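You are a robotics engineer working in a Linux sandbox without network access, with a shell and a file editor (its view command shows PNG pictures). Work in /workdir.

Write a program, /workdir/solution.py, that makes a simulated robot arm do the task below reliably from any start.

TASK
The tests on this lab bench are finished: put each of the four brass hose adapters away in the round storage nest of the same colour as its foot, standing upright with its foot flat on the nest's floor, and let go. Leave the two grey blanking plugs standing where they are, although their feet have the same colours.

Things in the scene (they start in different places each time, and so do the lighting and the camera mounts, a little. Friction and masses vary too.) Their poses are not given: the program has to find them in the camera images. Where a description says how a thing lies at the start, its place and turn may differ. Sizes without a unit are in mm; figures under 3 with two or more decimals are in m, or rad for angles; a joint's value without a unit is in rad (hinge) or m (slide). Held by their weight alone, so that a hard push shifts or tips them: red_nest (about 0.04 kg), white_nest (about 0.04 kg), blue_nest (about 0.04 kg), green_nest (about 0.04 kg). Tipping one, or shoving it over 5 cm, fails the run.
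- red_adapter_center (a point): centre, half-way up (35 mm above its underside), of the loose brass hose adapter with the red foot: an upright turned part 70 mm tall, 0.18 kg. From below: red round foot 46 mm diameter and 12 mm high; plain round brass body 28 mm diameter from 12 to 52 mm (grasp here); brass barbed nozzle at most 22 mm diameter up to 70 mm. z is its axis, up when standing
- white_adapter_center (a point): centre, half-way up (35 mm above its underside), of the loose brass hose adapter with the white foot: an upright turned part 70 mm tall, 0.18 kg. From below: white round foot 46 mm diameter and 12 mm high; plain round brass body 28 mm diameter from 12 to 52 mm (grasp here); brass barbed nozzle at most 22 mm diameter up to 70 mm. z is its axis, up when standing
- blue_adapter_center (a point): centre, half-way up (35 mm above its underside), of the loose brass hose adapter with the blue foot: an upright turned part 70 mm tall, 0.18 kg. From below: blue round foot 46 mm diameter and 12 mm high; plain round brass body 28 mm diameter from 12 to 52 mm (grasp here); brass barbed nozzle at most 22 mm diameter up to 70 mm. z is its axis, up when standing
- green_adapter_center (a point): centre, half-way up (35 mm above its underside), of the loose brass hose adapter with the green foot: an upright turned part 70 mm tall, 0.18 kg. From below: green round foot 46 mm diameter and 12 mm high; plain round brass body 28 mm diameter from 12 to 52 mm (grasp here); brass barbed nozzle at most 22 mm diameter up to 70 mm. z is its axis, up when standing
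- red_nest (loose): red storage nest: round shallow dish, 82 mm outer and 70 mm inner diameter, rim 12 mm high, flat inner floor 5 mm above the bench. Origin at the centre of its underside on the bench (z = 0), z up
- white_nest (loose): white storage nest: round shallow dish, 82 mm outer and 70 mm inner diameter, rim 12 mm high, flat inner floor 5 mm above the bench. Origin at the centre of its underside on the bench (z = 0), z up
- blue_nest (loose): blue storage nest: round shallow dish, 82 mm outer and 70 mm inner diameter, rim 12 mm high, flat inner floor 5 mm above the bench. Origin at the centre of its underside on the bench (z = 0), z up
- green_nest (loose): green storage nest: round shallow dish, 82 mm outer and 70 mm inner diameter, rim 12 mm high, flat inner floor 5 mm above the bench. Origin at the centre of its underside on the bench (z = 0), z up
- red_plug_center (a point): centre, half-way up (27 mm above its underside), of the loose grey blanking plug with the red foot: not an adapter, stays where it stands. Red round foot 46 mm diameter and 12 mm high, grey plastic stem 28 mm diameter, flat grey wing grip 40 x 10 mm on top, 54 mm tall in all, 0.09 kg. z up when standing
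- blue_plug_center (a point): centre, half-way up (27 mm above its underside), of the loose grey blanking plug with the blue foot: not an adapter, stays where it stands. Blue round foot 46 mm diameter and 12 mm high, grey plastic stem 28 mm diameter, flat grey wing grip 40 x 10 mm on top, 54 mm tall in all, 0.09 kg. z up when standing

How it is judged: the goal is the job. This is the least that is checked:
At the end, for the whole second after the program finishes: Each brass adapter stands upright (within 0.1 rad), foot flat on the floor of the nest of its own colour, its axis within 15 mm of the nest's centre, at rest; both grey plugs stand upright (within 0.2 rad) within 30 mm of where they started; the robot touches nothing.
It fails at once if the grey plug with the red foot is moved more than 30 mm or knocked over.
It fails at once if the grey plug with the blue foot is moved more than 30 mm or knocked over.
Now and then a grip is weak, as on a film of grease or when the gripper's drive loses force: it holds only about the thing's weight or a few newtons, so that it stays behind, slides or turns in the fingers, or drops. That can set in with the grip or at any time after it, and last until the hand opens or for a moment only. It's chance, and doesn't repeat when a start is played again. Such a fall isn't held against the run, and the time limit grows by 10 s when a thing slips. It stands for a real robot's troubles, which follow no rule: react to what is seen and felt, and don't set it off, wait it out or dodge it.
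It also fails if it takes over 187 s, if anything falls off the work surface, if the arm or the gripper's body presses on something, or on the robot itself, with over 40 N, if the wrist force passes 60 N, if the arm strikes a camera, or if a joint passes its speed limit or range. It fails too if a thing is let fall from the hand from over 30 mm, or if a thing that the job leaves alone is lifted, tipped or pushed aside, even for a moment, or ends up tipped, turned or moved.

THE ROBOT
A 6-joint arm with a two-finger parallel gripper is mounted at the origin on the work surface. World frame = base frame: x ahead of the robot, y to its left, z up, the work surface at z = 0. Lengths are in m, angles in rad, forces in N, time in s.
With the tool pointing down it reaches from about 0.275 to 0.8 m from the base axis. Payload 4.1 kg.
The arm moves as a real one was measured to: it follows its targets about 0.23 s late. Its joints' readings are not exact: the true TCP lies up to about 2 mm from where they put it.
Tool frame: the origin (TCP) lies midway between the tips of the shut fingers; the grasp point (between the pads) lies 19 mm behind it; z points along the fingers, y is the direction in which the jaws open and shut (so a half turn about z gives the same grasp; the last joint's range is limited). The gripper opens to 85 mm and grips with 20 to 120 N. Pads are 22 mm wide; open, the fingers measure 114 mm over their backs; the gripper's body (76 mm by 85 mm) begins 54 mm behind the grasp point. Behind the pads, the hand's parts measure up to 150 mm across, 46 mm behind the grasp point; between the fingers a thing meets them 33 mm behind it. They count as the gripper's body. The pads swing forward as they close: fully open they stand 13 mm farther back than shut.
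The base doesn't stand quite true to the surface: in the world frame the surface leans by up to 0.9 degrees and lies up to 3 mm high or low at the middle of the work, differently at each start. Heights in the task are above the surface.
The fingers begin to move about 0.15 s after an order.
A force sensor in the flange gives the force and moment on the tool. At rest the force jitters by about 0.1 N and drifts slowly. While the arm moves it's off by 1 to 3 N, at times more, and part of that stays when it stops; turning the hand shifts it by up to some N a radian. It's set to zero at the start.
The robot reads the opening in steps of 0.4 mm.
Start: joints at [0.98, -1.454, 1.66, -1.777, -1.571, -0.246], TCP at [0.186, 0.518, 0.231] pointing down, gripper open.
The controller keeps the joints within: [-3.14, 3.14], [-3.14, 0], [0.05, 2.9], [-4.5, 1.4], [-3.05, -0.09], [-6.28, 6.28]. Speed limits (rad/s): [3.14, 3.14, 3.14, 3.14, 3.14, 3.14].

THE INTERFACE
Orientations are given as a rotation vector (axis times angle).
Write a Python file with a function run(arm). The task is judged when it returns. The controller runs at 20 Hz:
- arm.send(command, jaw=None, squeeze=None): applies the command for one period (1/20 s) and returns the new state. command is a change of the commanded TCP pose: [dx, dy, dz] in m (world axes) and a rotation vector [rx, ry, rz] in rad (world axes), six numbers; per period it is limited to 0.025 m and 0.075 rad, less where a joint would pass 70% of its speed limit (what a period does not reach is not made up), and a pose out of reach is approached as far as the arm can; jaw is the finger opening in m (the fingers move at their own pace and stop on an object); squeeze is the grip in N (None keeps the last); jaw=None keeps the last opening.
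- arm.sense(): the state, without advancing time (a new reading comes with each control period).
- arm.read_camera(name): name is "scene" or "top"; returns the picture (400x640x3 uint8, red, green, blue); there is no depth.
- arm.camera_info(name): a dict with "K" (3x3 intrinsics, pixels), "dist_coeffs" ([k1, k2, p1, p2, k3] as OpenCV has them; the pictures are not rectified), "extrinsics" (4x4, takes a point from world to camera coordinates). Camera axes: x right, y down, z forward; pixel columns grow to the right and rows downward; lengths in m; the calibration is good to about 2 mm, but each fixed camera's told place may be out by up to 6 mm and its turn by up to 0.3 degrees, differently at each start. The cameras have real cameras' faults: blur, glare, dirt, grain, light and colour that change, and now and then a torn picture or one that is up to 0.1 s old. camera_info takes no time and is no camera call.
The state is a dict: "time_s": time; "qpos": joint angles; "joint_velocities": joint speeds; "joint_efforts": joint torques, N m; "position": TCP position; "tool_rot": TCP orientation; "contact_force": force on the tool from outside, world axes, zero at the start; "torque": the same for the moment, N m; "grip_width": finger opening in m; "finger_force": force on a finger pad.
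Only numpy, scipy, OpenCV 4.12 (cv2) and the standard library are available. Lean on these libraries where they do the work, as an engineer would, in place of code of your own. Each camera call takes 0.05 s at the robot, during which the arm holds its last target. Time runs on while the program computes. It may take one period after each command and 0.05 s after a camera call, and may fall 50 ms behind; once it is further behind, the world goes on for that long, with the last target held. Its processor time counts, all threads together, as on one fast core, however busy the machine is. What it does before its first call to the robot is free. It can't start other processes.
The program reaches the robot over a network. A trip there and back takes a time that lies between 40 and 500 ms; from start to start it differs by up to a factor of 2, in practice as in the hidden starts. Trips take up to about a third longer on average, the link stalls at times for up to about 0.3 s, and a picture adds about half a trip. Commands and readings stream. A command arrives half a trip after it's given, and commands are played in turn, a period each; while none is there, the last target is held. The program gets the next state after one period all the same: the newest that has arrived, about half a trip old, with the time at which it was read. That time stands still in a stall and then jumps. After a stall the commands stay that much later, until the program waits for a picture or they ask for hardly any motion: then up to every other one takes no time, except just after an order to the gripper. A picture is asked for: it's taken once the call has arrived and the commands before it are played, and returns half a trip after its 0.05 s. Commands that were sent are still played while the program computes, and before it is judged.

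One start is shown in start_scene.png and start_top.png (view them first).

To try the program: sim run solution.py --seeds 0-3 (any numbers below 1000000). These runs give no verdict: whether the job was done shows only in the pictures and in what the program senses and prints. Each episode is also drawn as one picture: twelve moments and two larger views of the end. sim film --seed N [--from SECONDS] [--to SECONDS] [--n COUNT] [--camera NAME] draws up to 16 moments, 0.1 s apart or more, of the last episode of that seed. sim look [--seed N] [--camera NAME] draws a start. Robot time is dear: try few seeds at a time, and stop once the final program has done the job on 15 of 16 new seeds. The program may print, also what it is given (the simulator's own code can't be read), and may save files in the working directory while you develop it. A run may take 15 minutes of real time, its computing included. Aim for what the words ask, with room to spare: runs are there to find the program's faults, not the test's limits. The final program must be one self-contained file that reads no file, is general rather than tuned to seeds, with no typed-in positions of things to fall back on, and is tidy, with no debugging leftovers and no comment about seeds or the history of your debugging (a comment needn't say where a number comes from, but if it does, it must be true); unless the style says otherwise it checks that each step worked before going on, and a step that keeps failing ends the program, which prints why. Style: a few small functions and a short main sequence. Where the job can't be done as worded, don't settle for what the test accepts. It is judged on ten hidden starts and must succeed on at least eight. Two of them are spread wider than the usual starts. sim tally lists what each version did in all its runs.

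View /workdir/start_scene.png

View /workdir/start_top.png

```bash
cd /workdir; ls -la; sim --help; sim run --help; sim look --help; sim film --help; python3 -V; nproc
```

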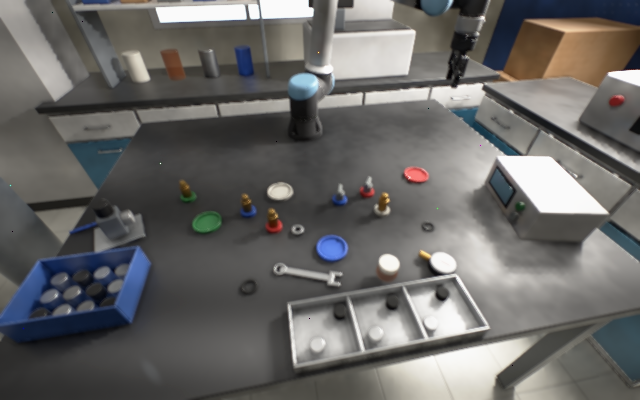

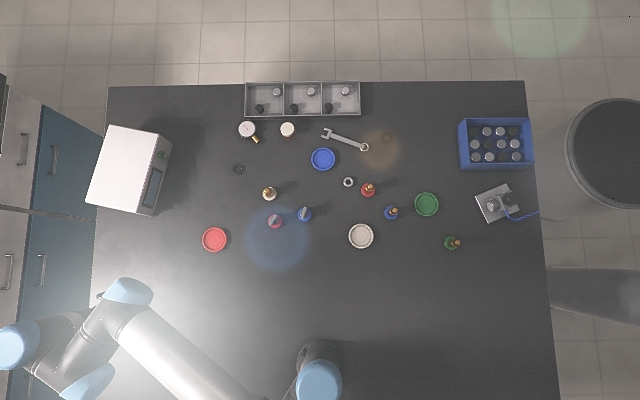

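```text
total 596
drwxr-xr-x  3 agent agent   4096 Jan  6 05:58 .
drwxr-xr-x 23 root  root    4096 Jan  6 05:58 ..
drwxr-xr-x  2 agent agent   4096 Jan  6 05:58 pics
-rw-r--r--  1 agent agent 264002 Jan  1  1970 start_scene.png
-rw-r--r--  1 agent agent 328148 Jan  1  1970 start_top.png
usage: sim [-h] {run,look,film,tally} ...

positional arguments:
  {run,look,film,tally}

options:
  -h, --help            show this help message and exit
usage: sim run [-h] [--seeds SEEDS] [--film] program

positional arguments:
  program

options:
  -h, --help     show this help message and exit
  --seeds SEEDS
  --film
usage: sim look [-h] [--seed SEED] [--camera CAMERA]

options:
  -h, --help       show this help message and exit
  --seed SEED
  --camera CAMERA
usage: sim film [-h] [--seed SEED] [--from START] [--to STOP] [--n N]
                [--camera CAMERA]

options:
  -h, --help       show this help message and exit
  --seed SEED
  --from START
  --to STOP
  --n N
  --camera CAMERA
Python 3.13.15
4
```

```bash
cd /workdir; mkdir -p data; cat > grab.py <<'E'
import numpy as np, pickle, os, time
def run(arm):
    n=len([f for f in os.listdir('data') if f.endswith('.pkl')])
    d={'info':{c:arm.camera_info(c) for c in ('scene','top')},'state':arm.sense(),'img':{'scene':[],'top':[]}}
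    for i in range(3):
        for c in ('top','scene'):
            d['img'][c].append(arm.read_camera(c)); print(arm.sense()['time_s'])
    print(d['info'],d['state'])
    pickle.dump(d,open('data/%03d.pkl'%n,'wb'))
E
sim run grab.py --seeds 0; ls data pics; sim look --seed 1; sim look --seed 1 --camera top; ls pics; sim tally
```

```text
seed 0: ran (3.81 s)
  peaks (forces smoothed over 0.04 s; joint_speed as a share of its limit): {'wrist_N': 0.03, 'joint_speed': 0.0}
  printed:
    0.2667
    0.7083
    1.125
    1.5583
    1.9833
    2.3833
    {'scene': {'K': array([[280.59259259,   0.        , 319.5       ],
           [  0.        , 280.59259259, 199.5       ],
           [  0.        ,   0.        ,   1.        ]]), 'dist_coeffs': array([ 0.003 , -0.0001,  0.    ,  0.    ,  0.    ]), 'extrinsics': array([[ 0.209221  ,  0.97777922,  0.01320503, -0.09070601],
           [ 0.67393621, -0.13439501, -0.72646264, -0.302449  ],
           [-0.70854538,  0.16089058, -0.68707908,  1.24679493],
           [ 0.        ,  0.        ,  0.        ,  1.        ]])}, 'top': {'K': array([[359.5       ,   0.        , 327.53888889],
           [  0.        , 359.11111111, 200.        ],
           [  0.        ,   0.        ,   1.        ]]), 'dist_coeffs': array([-5.457e-02,  6.415e-02,  2.800e-04, -1.000e-05, -2.073e-02]), 'extrinsics': array([[-0.00730344, -0.9999519 , -0.00654716, -0.02551131],
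           [-0.98477819,  0.00832936, -0.17361604,  0.5143905 ],
           [ 0.17366222,  0.0051795 , -0.98479166,  1.10801023],
           [ 0.        ,  0.        ,  0.        ,  1.        ]])}} {'time_s': 0.0, 'qpos': array([ 0.979884, -1.453512,  1.660032, -1.777296, -1.5708  , -0.246144]), 'joint_velocities': array([ 0.00034747, -0.00065989, -0.00097156, -0.00079151, -0.0003784 ,
            0.00029568]), 'joint_efforts': array([ 7.00287326e-03, -2.81052089e+01, -2.26178492e+01, -2.55983617e+00,
           -1.83002720e-02,  2.07502250e-02]), 'position': array([0.18588797, 0.51760309, 0.23129665]), 'tool_rot': array([ 2.56955539e+00,  1.80746290e+00, -2.77347945e-05]), 'contact_force': array([0., 0., 0.]), 'torque': array([-3.56565550e-05, -5.01699120e-04,  3.03483015e-04]), 'finger_force': 0.0, 'grip_width': 0.08536}
1 run
data:
000.pkl

pics:
picture: /workdir/pics/look_1.png
picture: /workdir/pics/look_2.png
look_1.png
look_2.png
version 1, grab.py: 1 runs, on seeds 0; peak wrist force 0 N, highest fall 0 mm, largest shift of a thing to be left alone 0 mm
The program as it stands hasn't run.
```

```bash
cd /workdir; sed -i 's/; print(arm.sense().*//; /print(d/d' grab.py; sim run grab.py --seeds 1-15 | grep seed; ls pics; cat > show.py <<'E'
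import pickle,cv2,numpy as np,sys
def ortho(img,info,z=0.0,res=0.001,x=(0.15,0.95),y=(-0.6,0.6)):
    X,Y=np.meshgrid(np.arange(x[1],x[0],-res),np.arange(y[1],y[0],-res),indexing='ij')
    P=np.stack([X,Y,np.full_like(X,z)],-1).reshape(-1,3)
    E=info['extrinsics']
    uv=cv2.projectPoints(P,cv2.Rodrigues(E[:3,:3])[0],E[:3,3],info['K'],info['dist_coeffs'])[0].reshape(*X.shape,2).astype('f4')
    return cv2.remap(img,uv,None,cv2.INTER_CUBIC)
if __name__=='__main__':
  for k in range(0,16,4):
    rows=[]
    for i in range(k,k+4):
        d=pickle.load(open('data/%03d.pkl'%i,'rb'))
        rows.append(np.hstack([d['img'][c][0] for c in('top','scene')]))
        for c in d['info']:
            E=d['info'][c]['extrinsics'];print(i,c,(-E[:3,:3].T@E[:3,3]).round(3),end=' ')
        print()
    cv2.imwrite('pics/m%d.png'%k,np.vstack(rows)[...,::-1])
E
python3 show.py
```

```text
seed 1: ran (3.6 s)
seed 2: ran (3.66 s)
seed 3: ran (3.1 s)
seed 4: ran (3.26 s)
seed 5: ran (3.42 s)
seed 6: ran (4.03 s)
seed 7: ran (4.26 s)
seed 8: ran (4.18 s)
seed 9: ran (3.46 s)
seed 10: ran (3.77 s)
seed 11: ran (3.23 s)
seed 12: ran (3.43 s)
seed 13: ran (3.53 s)
seed 14: ran (4.26 s)
seed 15: ran (3.21 s)
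look_1.png
look_2.png
0 scene [ 1.106 -0.153  0.638] 0 top [ 0.314 -0.036  1.18 ] 
1 scene [ 1.124 -0.148  0.622] 1 top [ 0.304 -0.011  1.203] 
2 scene [ 1.142 -0.147  0.594] 2 top [ 0.334 -0.005  1.195] 
3 scene [ 1.106 -0.137  0.641] 3 top [0.304 0.    1.191] 
4 scene [ 1.106 -0.179  0.606] 4 top [ 0.3   -0.025  1.201] 
Traceback (most recent call last):
  File "/workdir/show.py", line 12, in <module>
    d=pickle.load(open('data/%03d.pkl'%i,'rb'))
                  ~~~~^^^^^^^^^^^^^^^^^^^^^^^^
FileNotFoundError: [Errno 2] No such file or directory: 'data/005.pkl'
```

```bash
cd /workdir; ls -la data pics; sim tally
```

```text
data:
total 22528
drwxr-xr-x 2 agent agent    4096 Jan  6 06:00 .
drwxr-xr-x 4 agent agent    4096 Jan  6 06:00 ..
-rw-r--r-- 1 agent agent 4609821 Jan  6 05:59 000.pkl
-rw-r--r-- 1 agent agent 4609821 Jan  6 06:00 001.pkl
-rw-r--r-- 1 agent agent 4609821 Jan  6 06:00 002.pkl
-rw-r--r-- 1 agent agent 4609821 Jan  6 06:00 003.pkl
-rw-r--r-- 1 agent agent 4609821 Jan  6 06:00 004.pkl

pics:
total 3872
drwxr-xr-x 2 agent agent    4096 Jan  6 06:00 .
drwxr-xr-x 4 agent agent    4096 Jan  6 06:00 ..
-rw-r--r-- 1 agent agent  296878 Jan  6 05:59 look_1.png
-rw-r--r-- 1 agent agent  316059 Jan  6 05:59 look_2.png
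-rw-r--r-- 1 agent agent 3336226 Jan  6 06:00 m0.png
version 1, grab.py: 1 runs, on seeds 0; peak wrist force 0 N, highest fall 0 mm, largest shift of a thing to be left alone 0 mm
version 2, grab.py: 15 runs, on seeds 1-15; peak wrist force 0 N, highest fall 0 mm, largest shift of a thing to be left alone 0 mm
The program as it stands hasn't run.
```

```bash
cd /workdir; cat > grab.py <<'E'
import numpy as np, pickle
def run(arm):
    d={'info':{c:arm.camera_info(c) for c in ('scene','top')},'state':arm.sense(),'img':{'scene':[],'top':[]}}
    for i in range(2):
        for c in ('top','scene'):
            d['img'][c].append(arm.read_camera(c))
    n='g%06d'%(abs(d['info']['top']['extrinsics'][0,3])*1e6)
    print(n)
    pickle.dump(d,open('data/%s.pkl'%n,'wb'))
E
sim run grab.py --seeds 16-30 | grep -E 'seed|g[0-9]' | paste - - ; cat > show.py <<'E'
import pickle,cv2,numpy as np,glob
F=sorted(glob.glob('data/*.pkl'))
for k in range(0,len(F),4):
    rows=[]
    for f in F[k:k+4]:
        d=pickle.load(open(f,'rb'))
        rows.append(np.hstack([d['img'][c][0] for c in('top','scene')]))
    cv2.imwrite('pics/m%d.png'%(k//4),np.vstack(rows)[...,::-1])
E
python3 show.py
```

View /workdir/pics/m0.png

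View /workdir/pics/m1.png

View /workdir/pics/m2.png

```text
seed 16: ran (2.84 s)	    g000096
seed 17: ran (2.8 s)	    g007392
seed 18: ran (3.03 s)	    g017204
seed 19: ran (3.08 s)	    g028622
seed 20: ran (2.87 s)	    g039322
seed 21: ran (2.58 s)	    g022928
seed 22: ran (2.78 s)	    g003447
seed 23: ran (3.03 s)	    g032345
seed 24: ran (2.88 s)	    g007322
seed 25: ran (3.26 s)	    g010972
seed 26: ran (3.3 s)	    g020889
seed 27: ran (3.05 s)	    g020934
seed 28: ran (3.08 s)	    g008212
seed 29: ran (2.93 s)	    g007583
seed 30: ran (3.13 s)	    g011969
```

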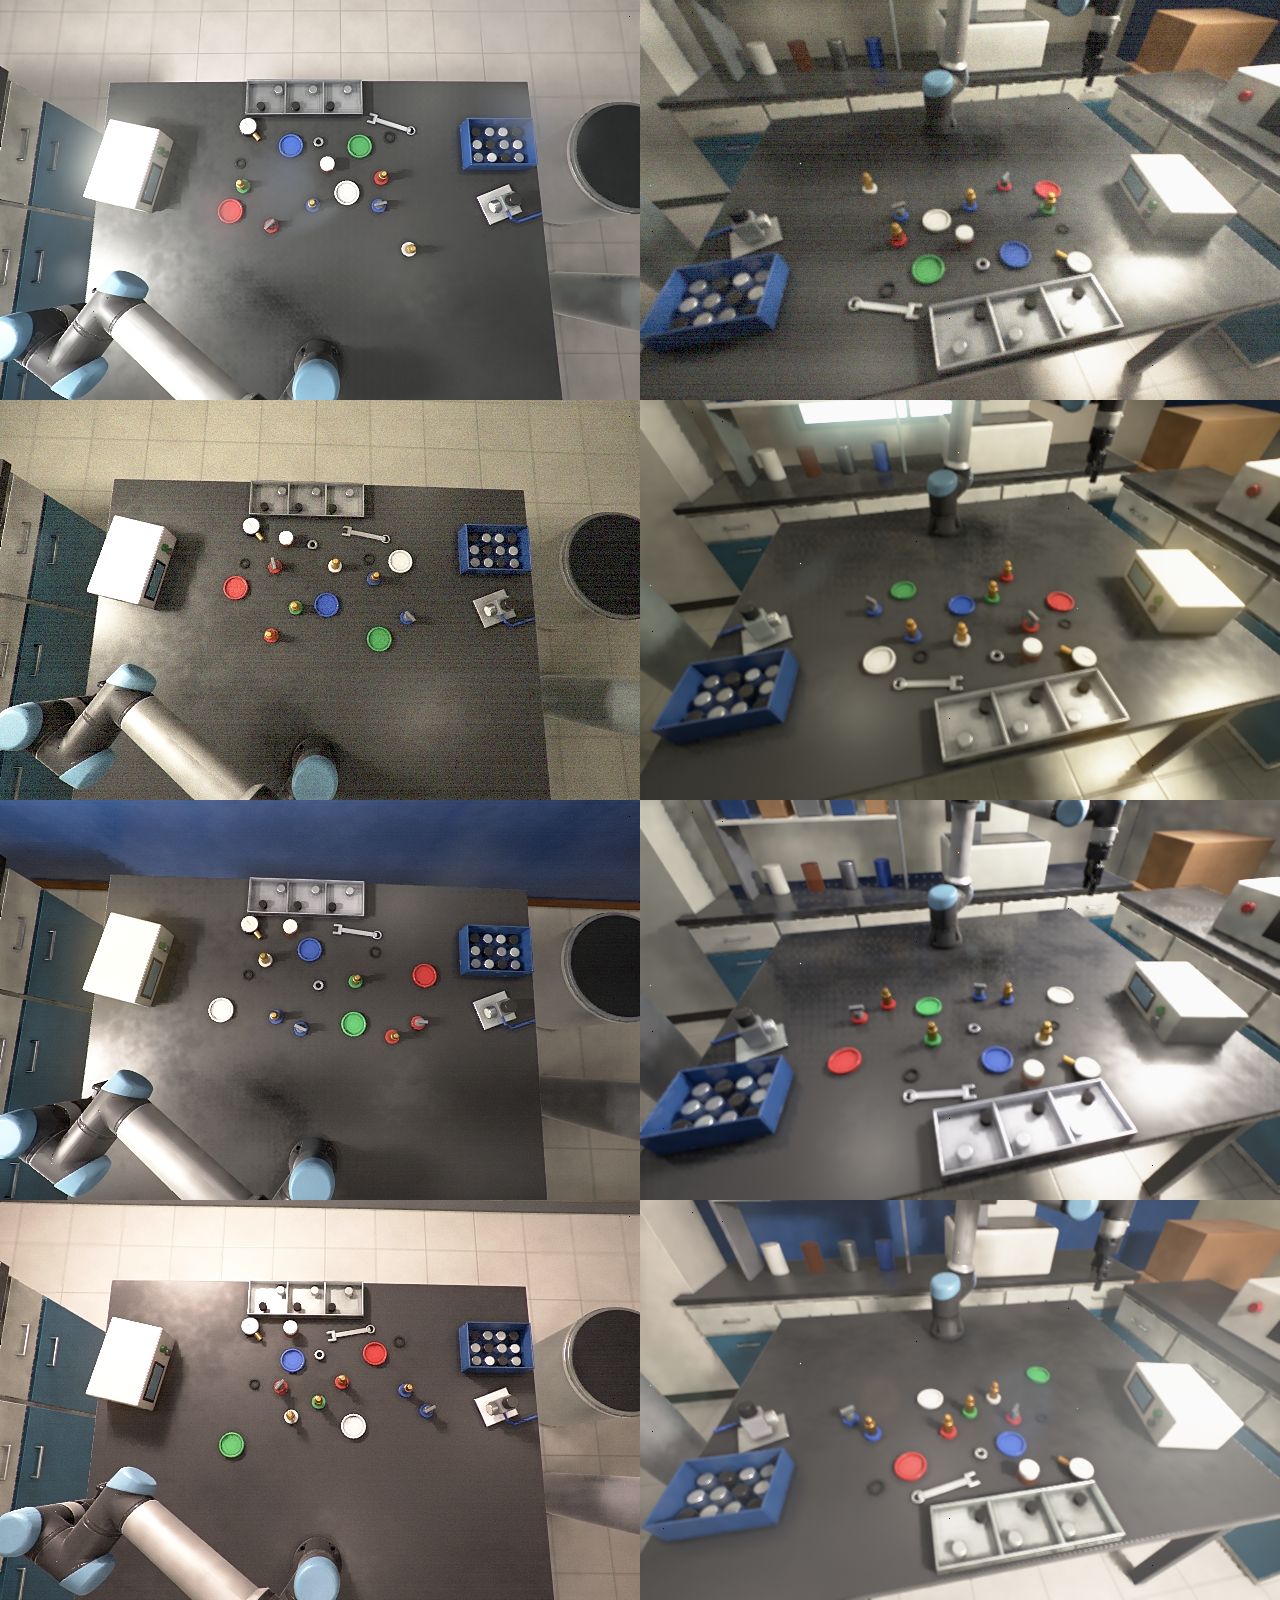

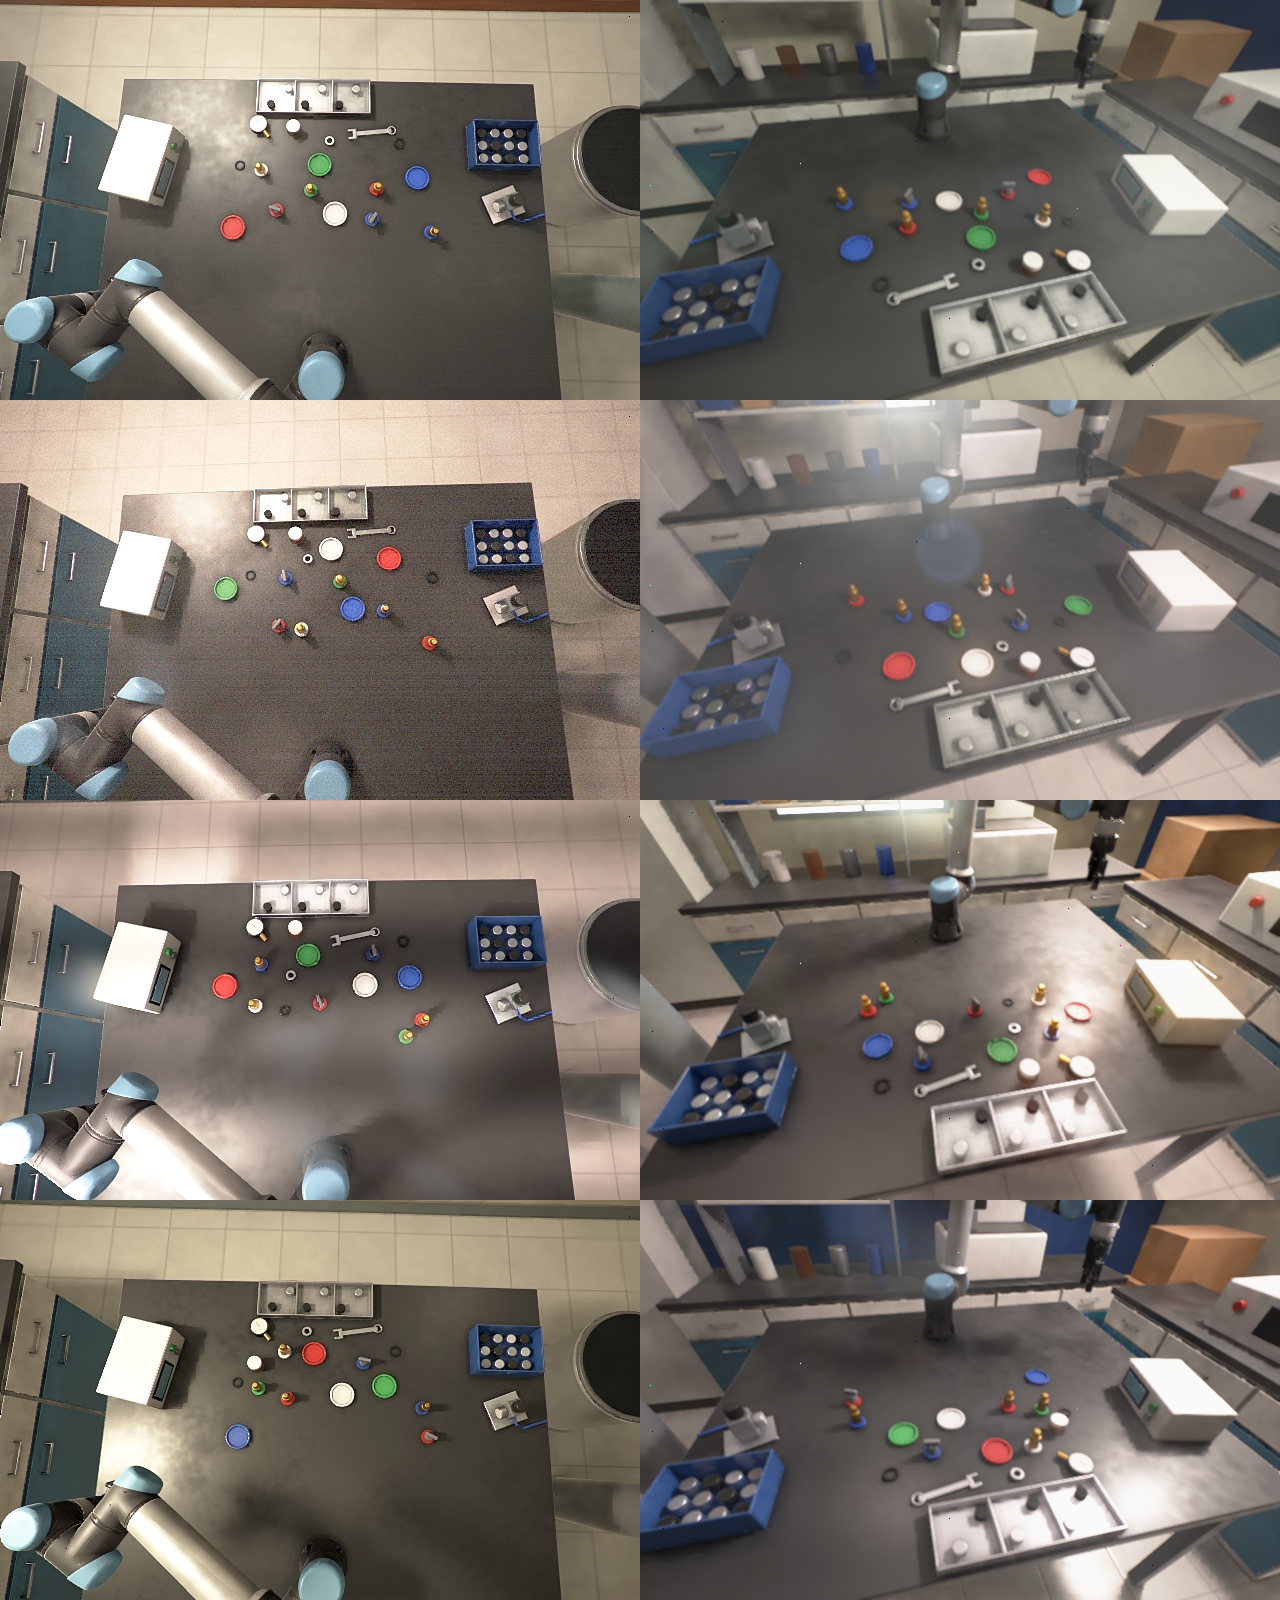

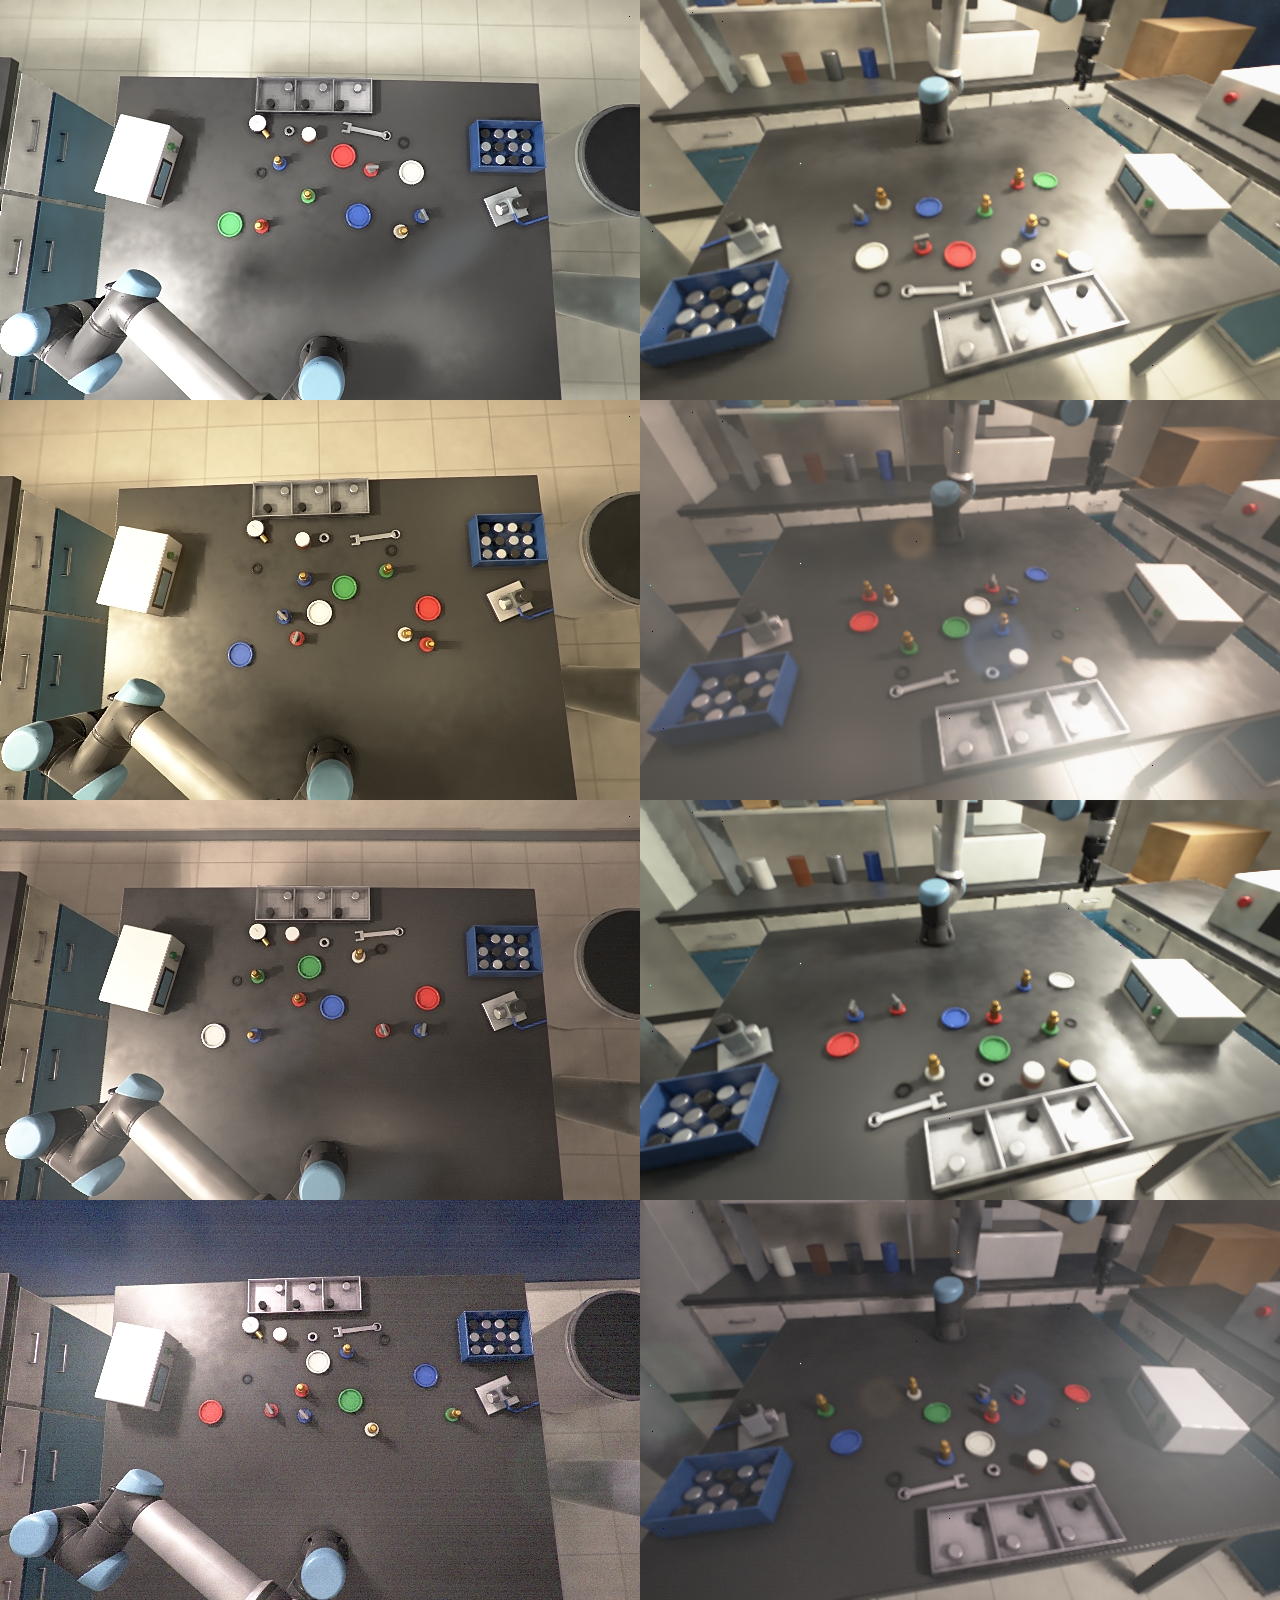

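```bash
cd /workdir; cat > ortho.py <<'E'
import pickle,cv2,numpy as np,glob
def ortho(img,info,z=0.012,res=0.001,x=(0.3,0.8),y=(-0.5,0.45)):
    X,Y=np.meshgrid(np.arange(x[1],x[0],-res),np.arange(y[1],y[0],-res),indexing='ij')
    P=np.stack([X,Y,np.full_like(X,z)],-1).reshape(-1,3)
    E=info['extrinsics']
    uv=cv2.projectPoints(P,cv2.Rodrigues(E[:3,:3])[0],E[:3,3],info['K'],info['dist_coeffs'])[0].reshape(*X.shape,2).astype('f4')
    return cv2.remap(img,uv,None,cv2.INTER_CUBIC)
F=sorted(glob.glob('data/*.pkl'))
rows=[]
for i in (0,6,9):
    d=pickle.load(open(F[i],'rb'))
    rows.append(np.hstack([ortho(d['img'][c][0],d['info'][c]) for c in('top','scene')]))
cv2.imwrite('pics/o.png',np.vstack(rows)[...,::-1])
E
python3 ortho.py
```

View /workdir/pics/o.png

View /workdir/pics/m3.png

View /workdir/pics/m4.png

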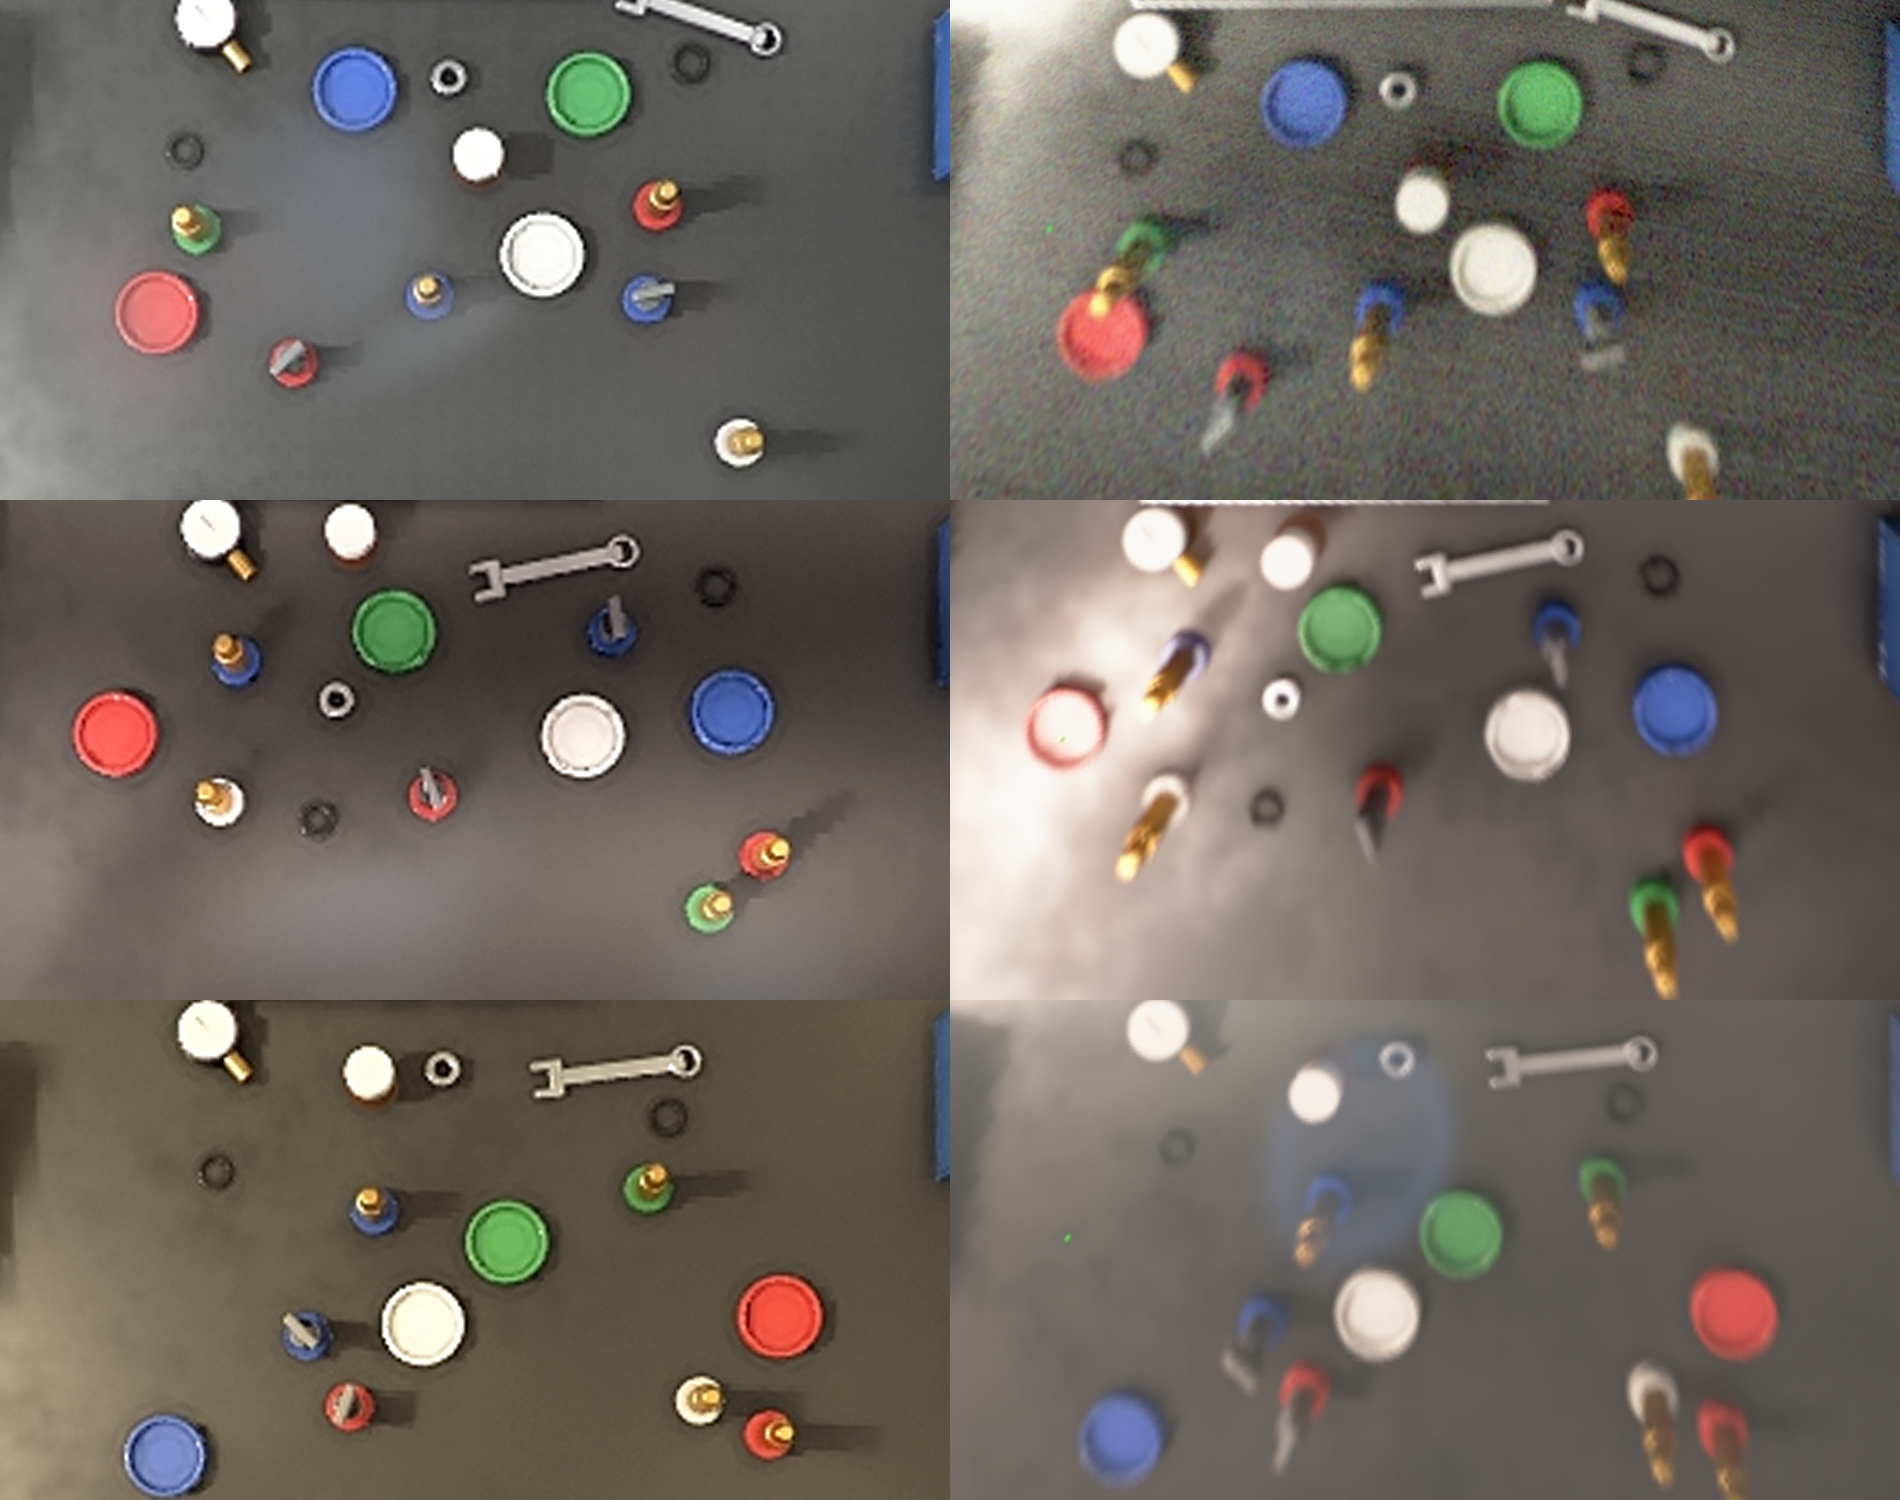

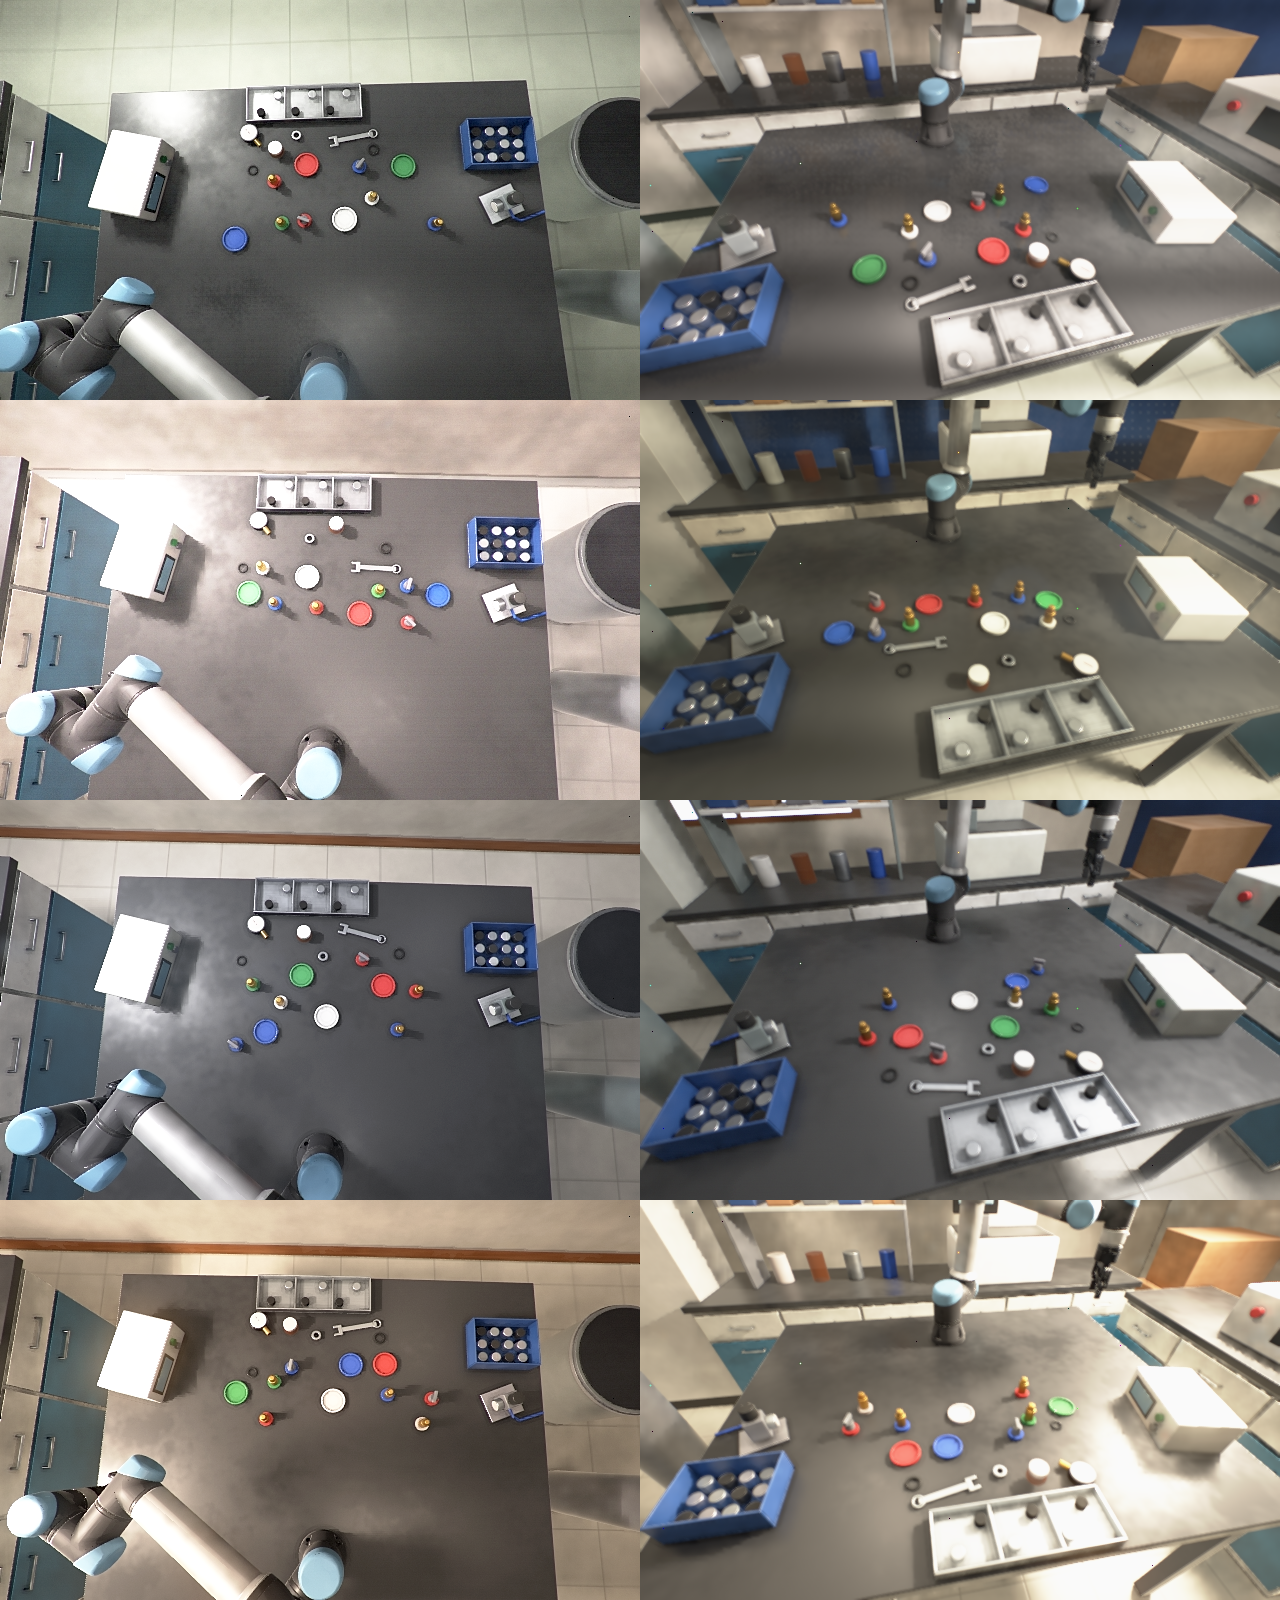

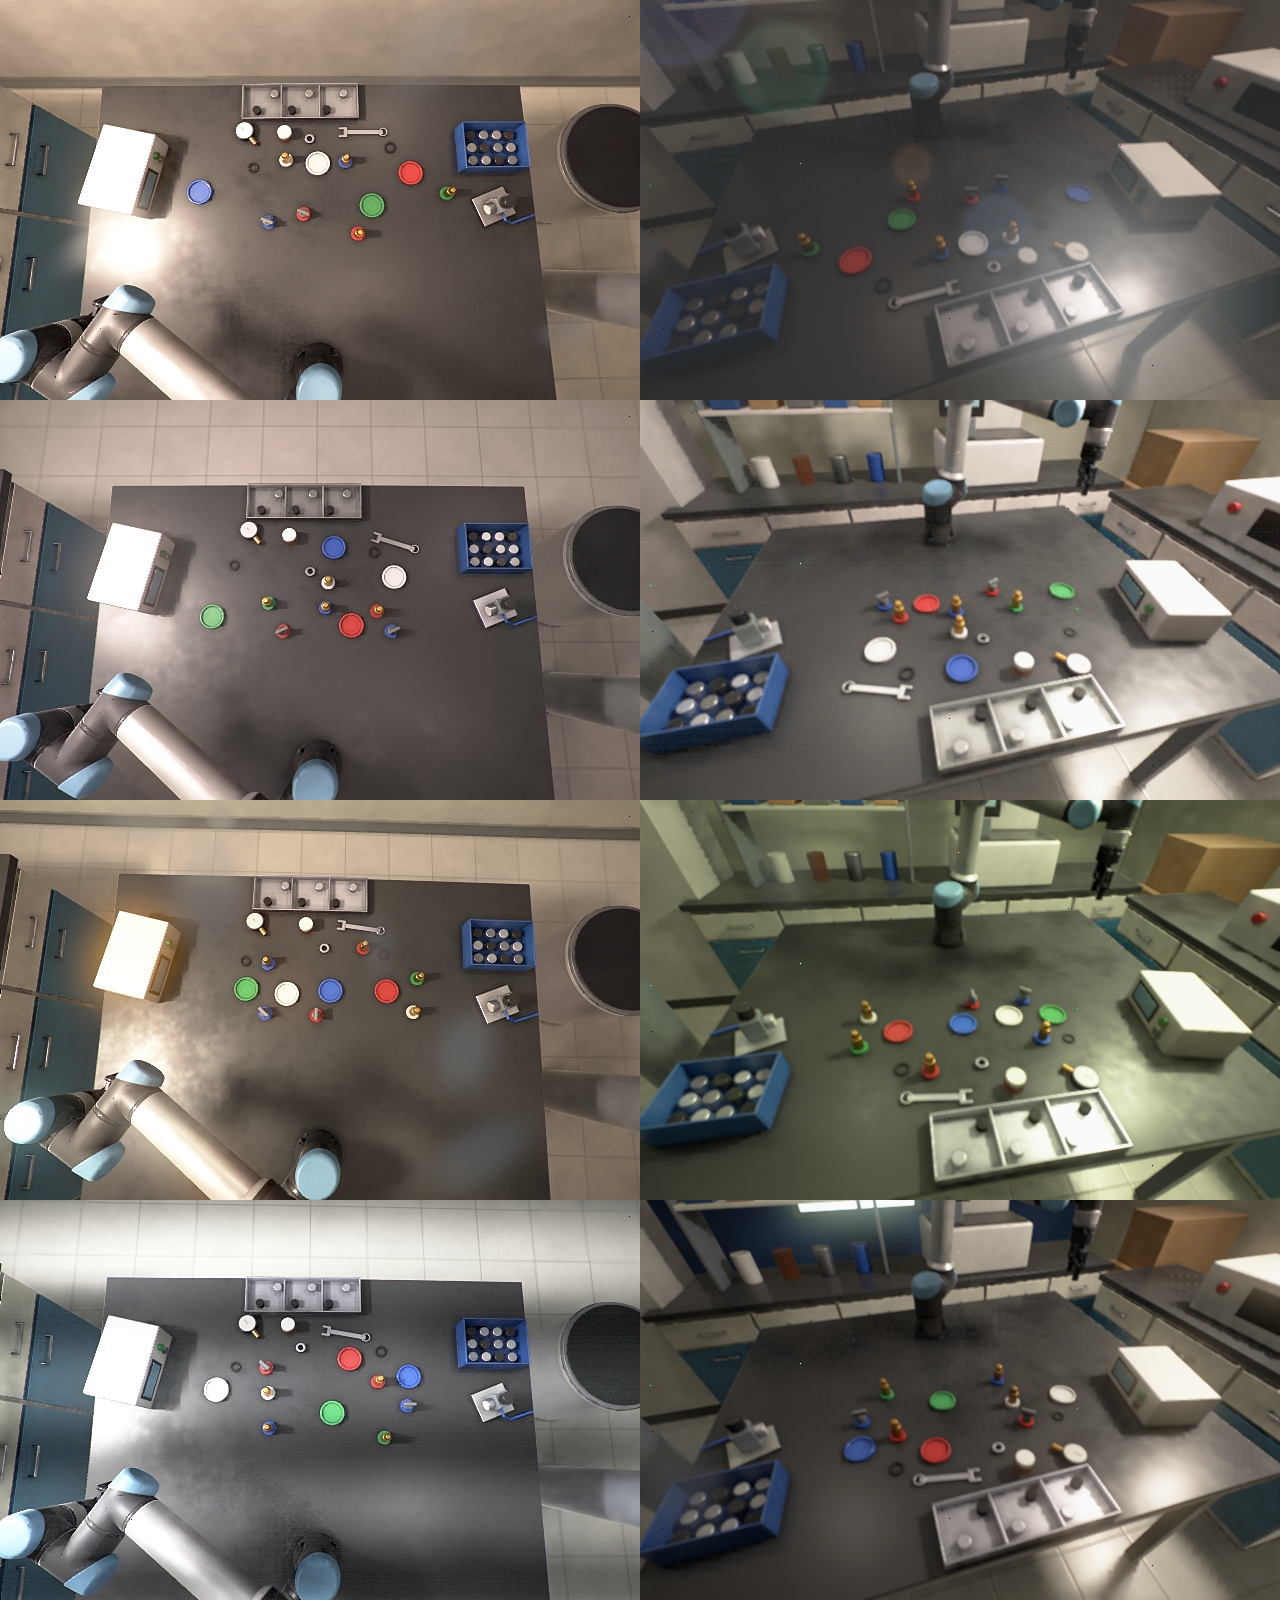

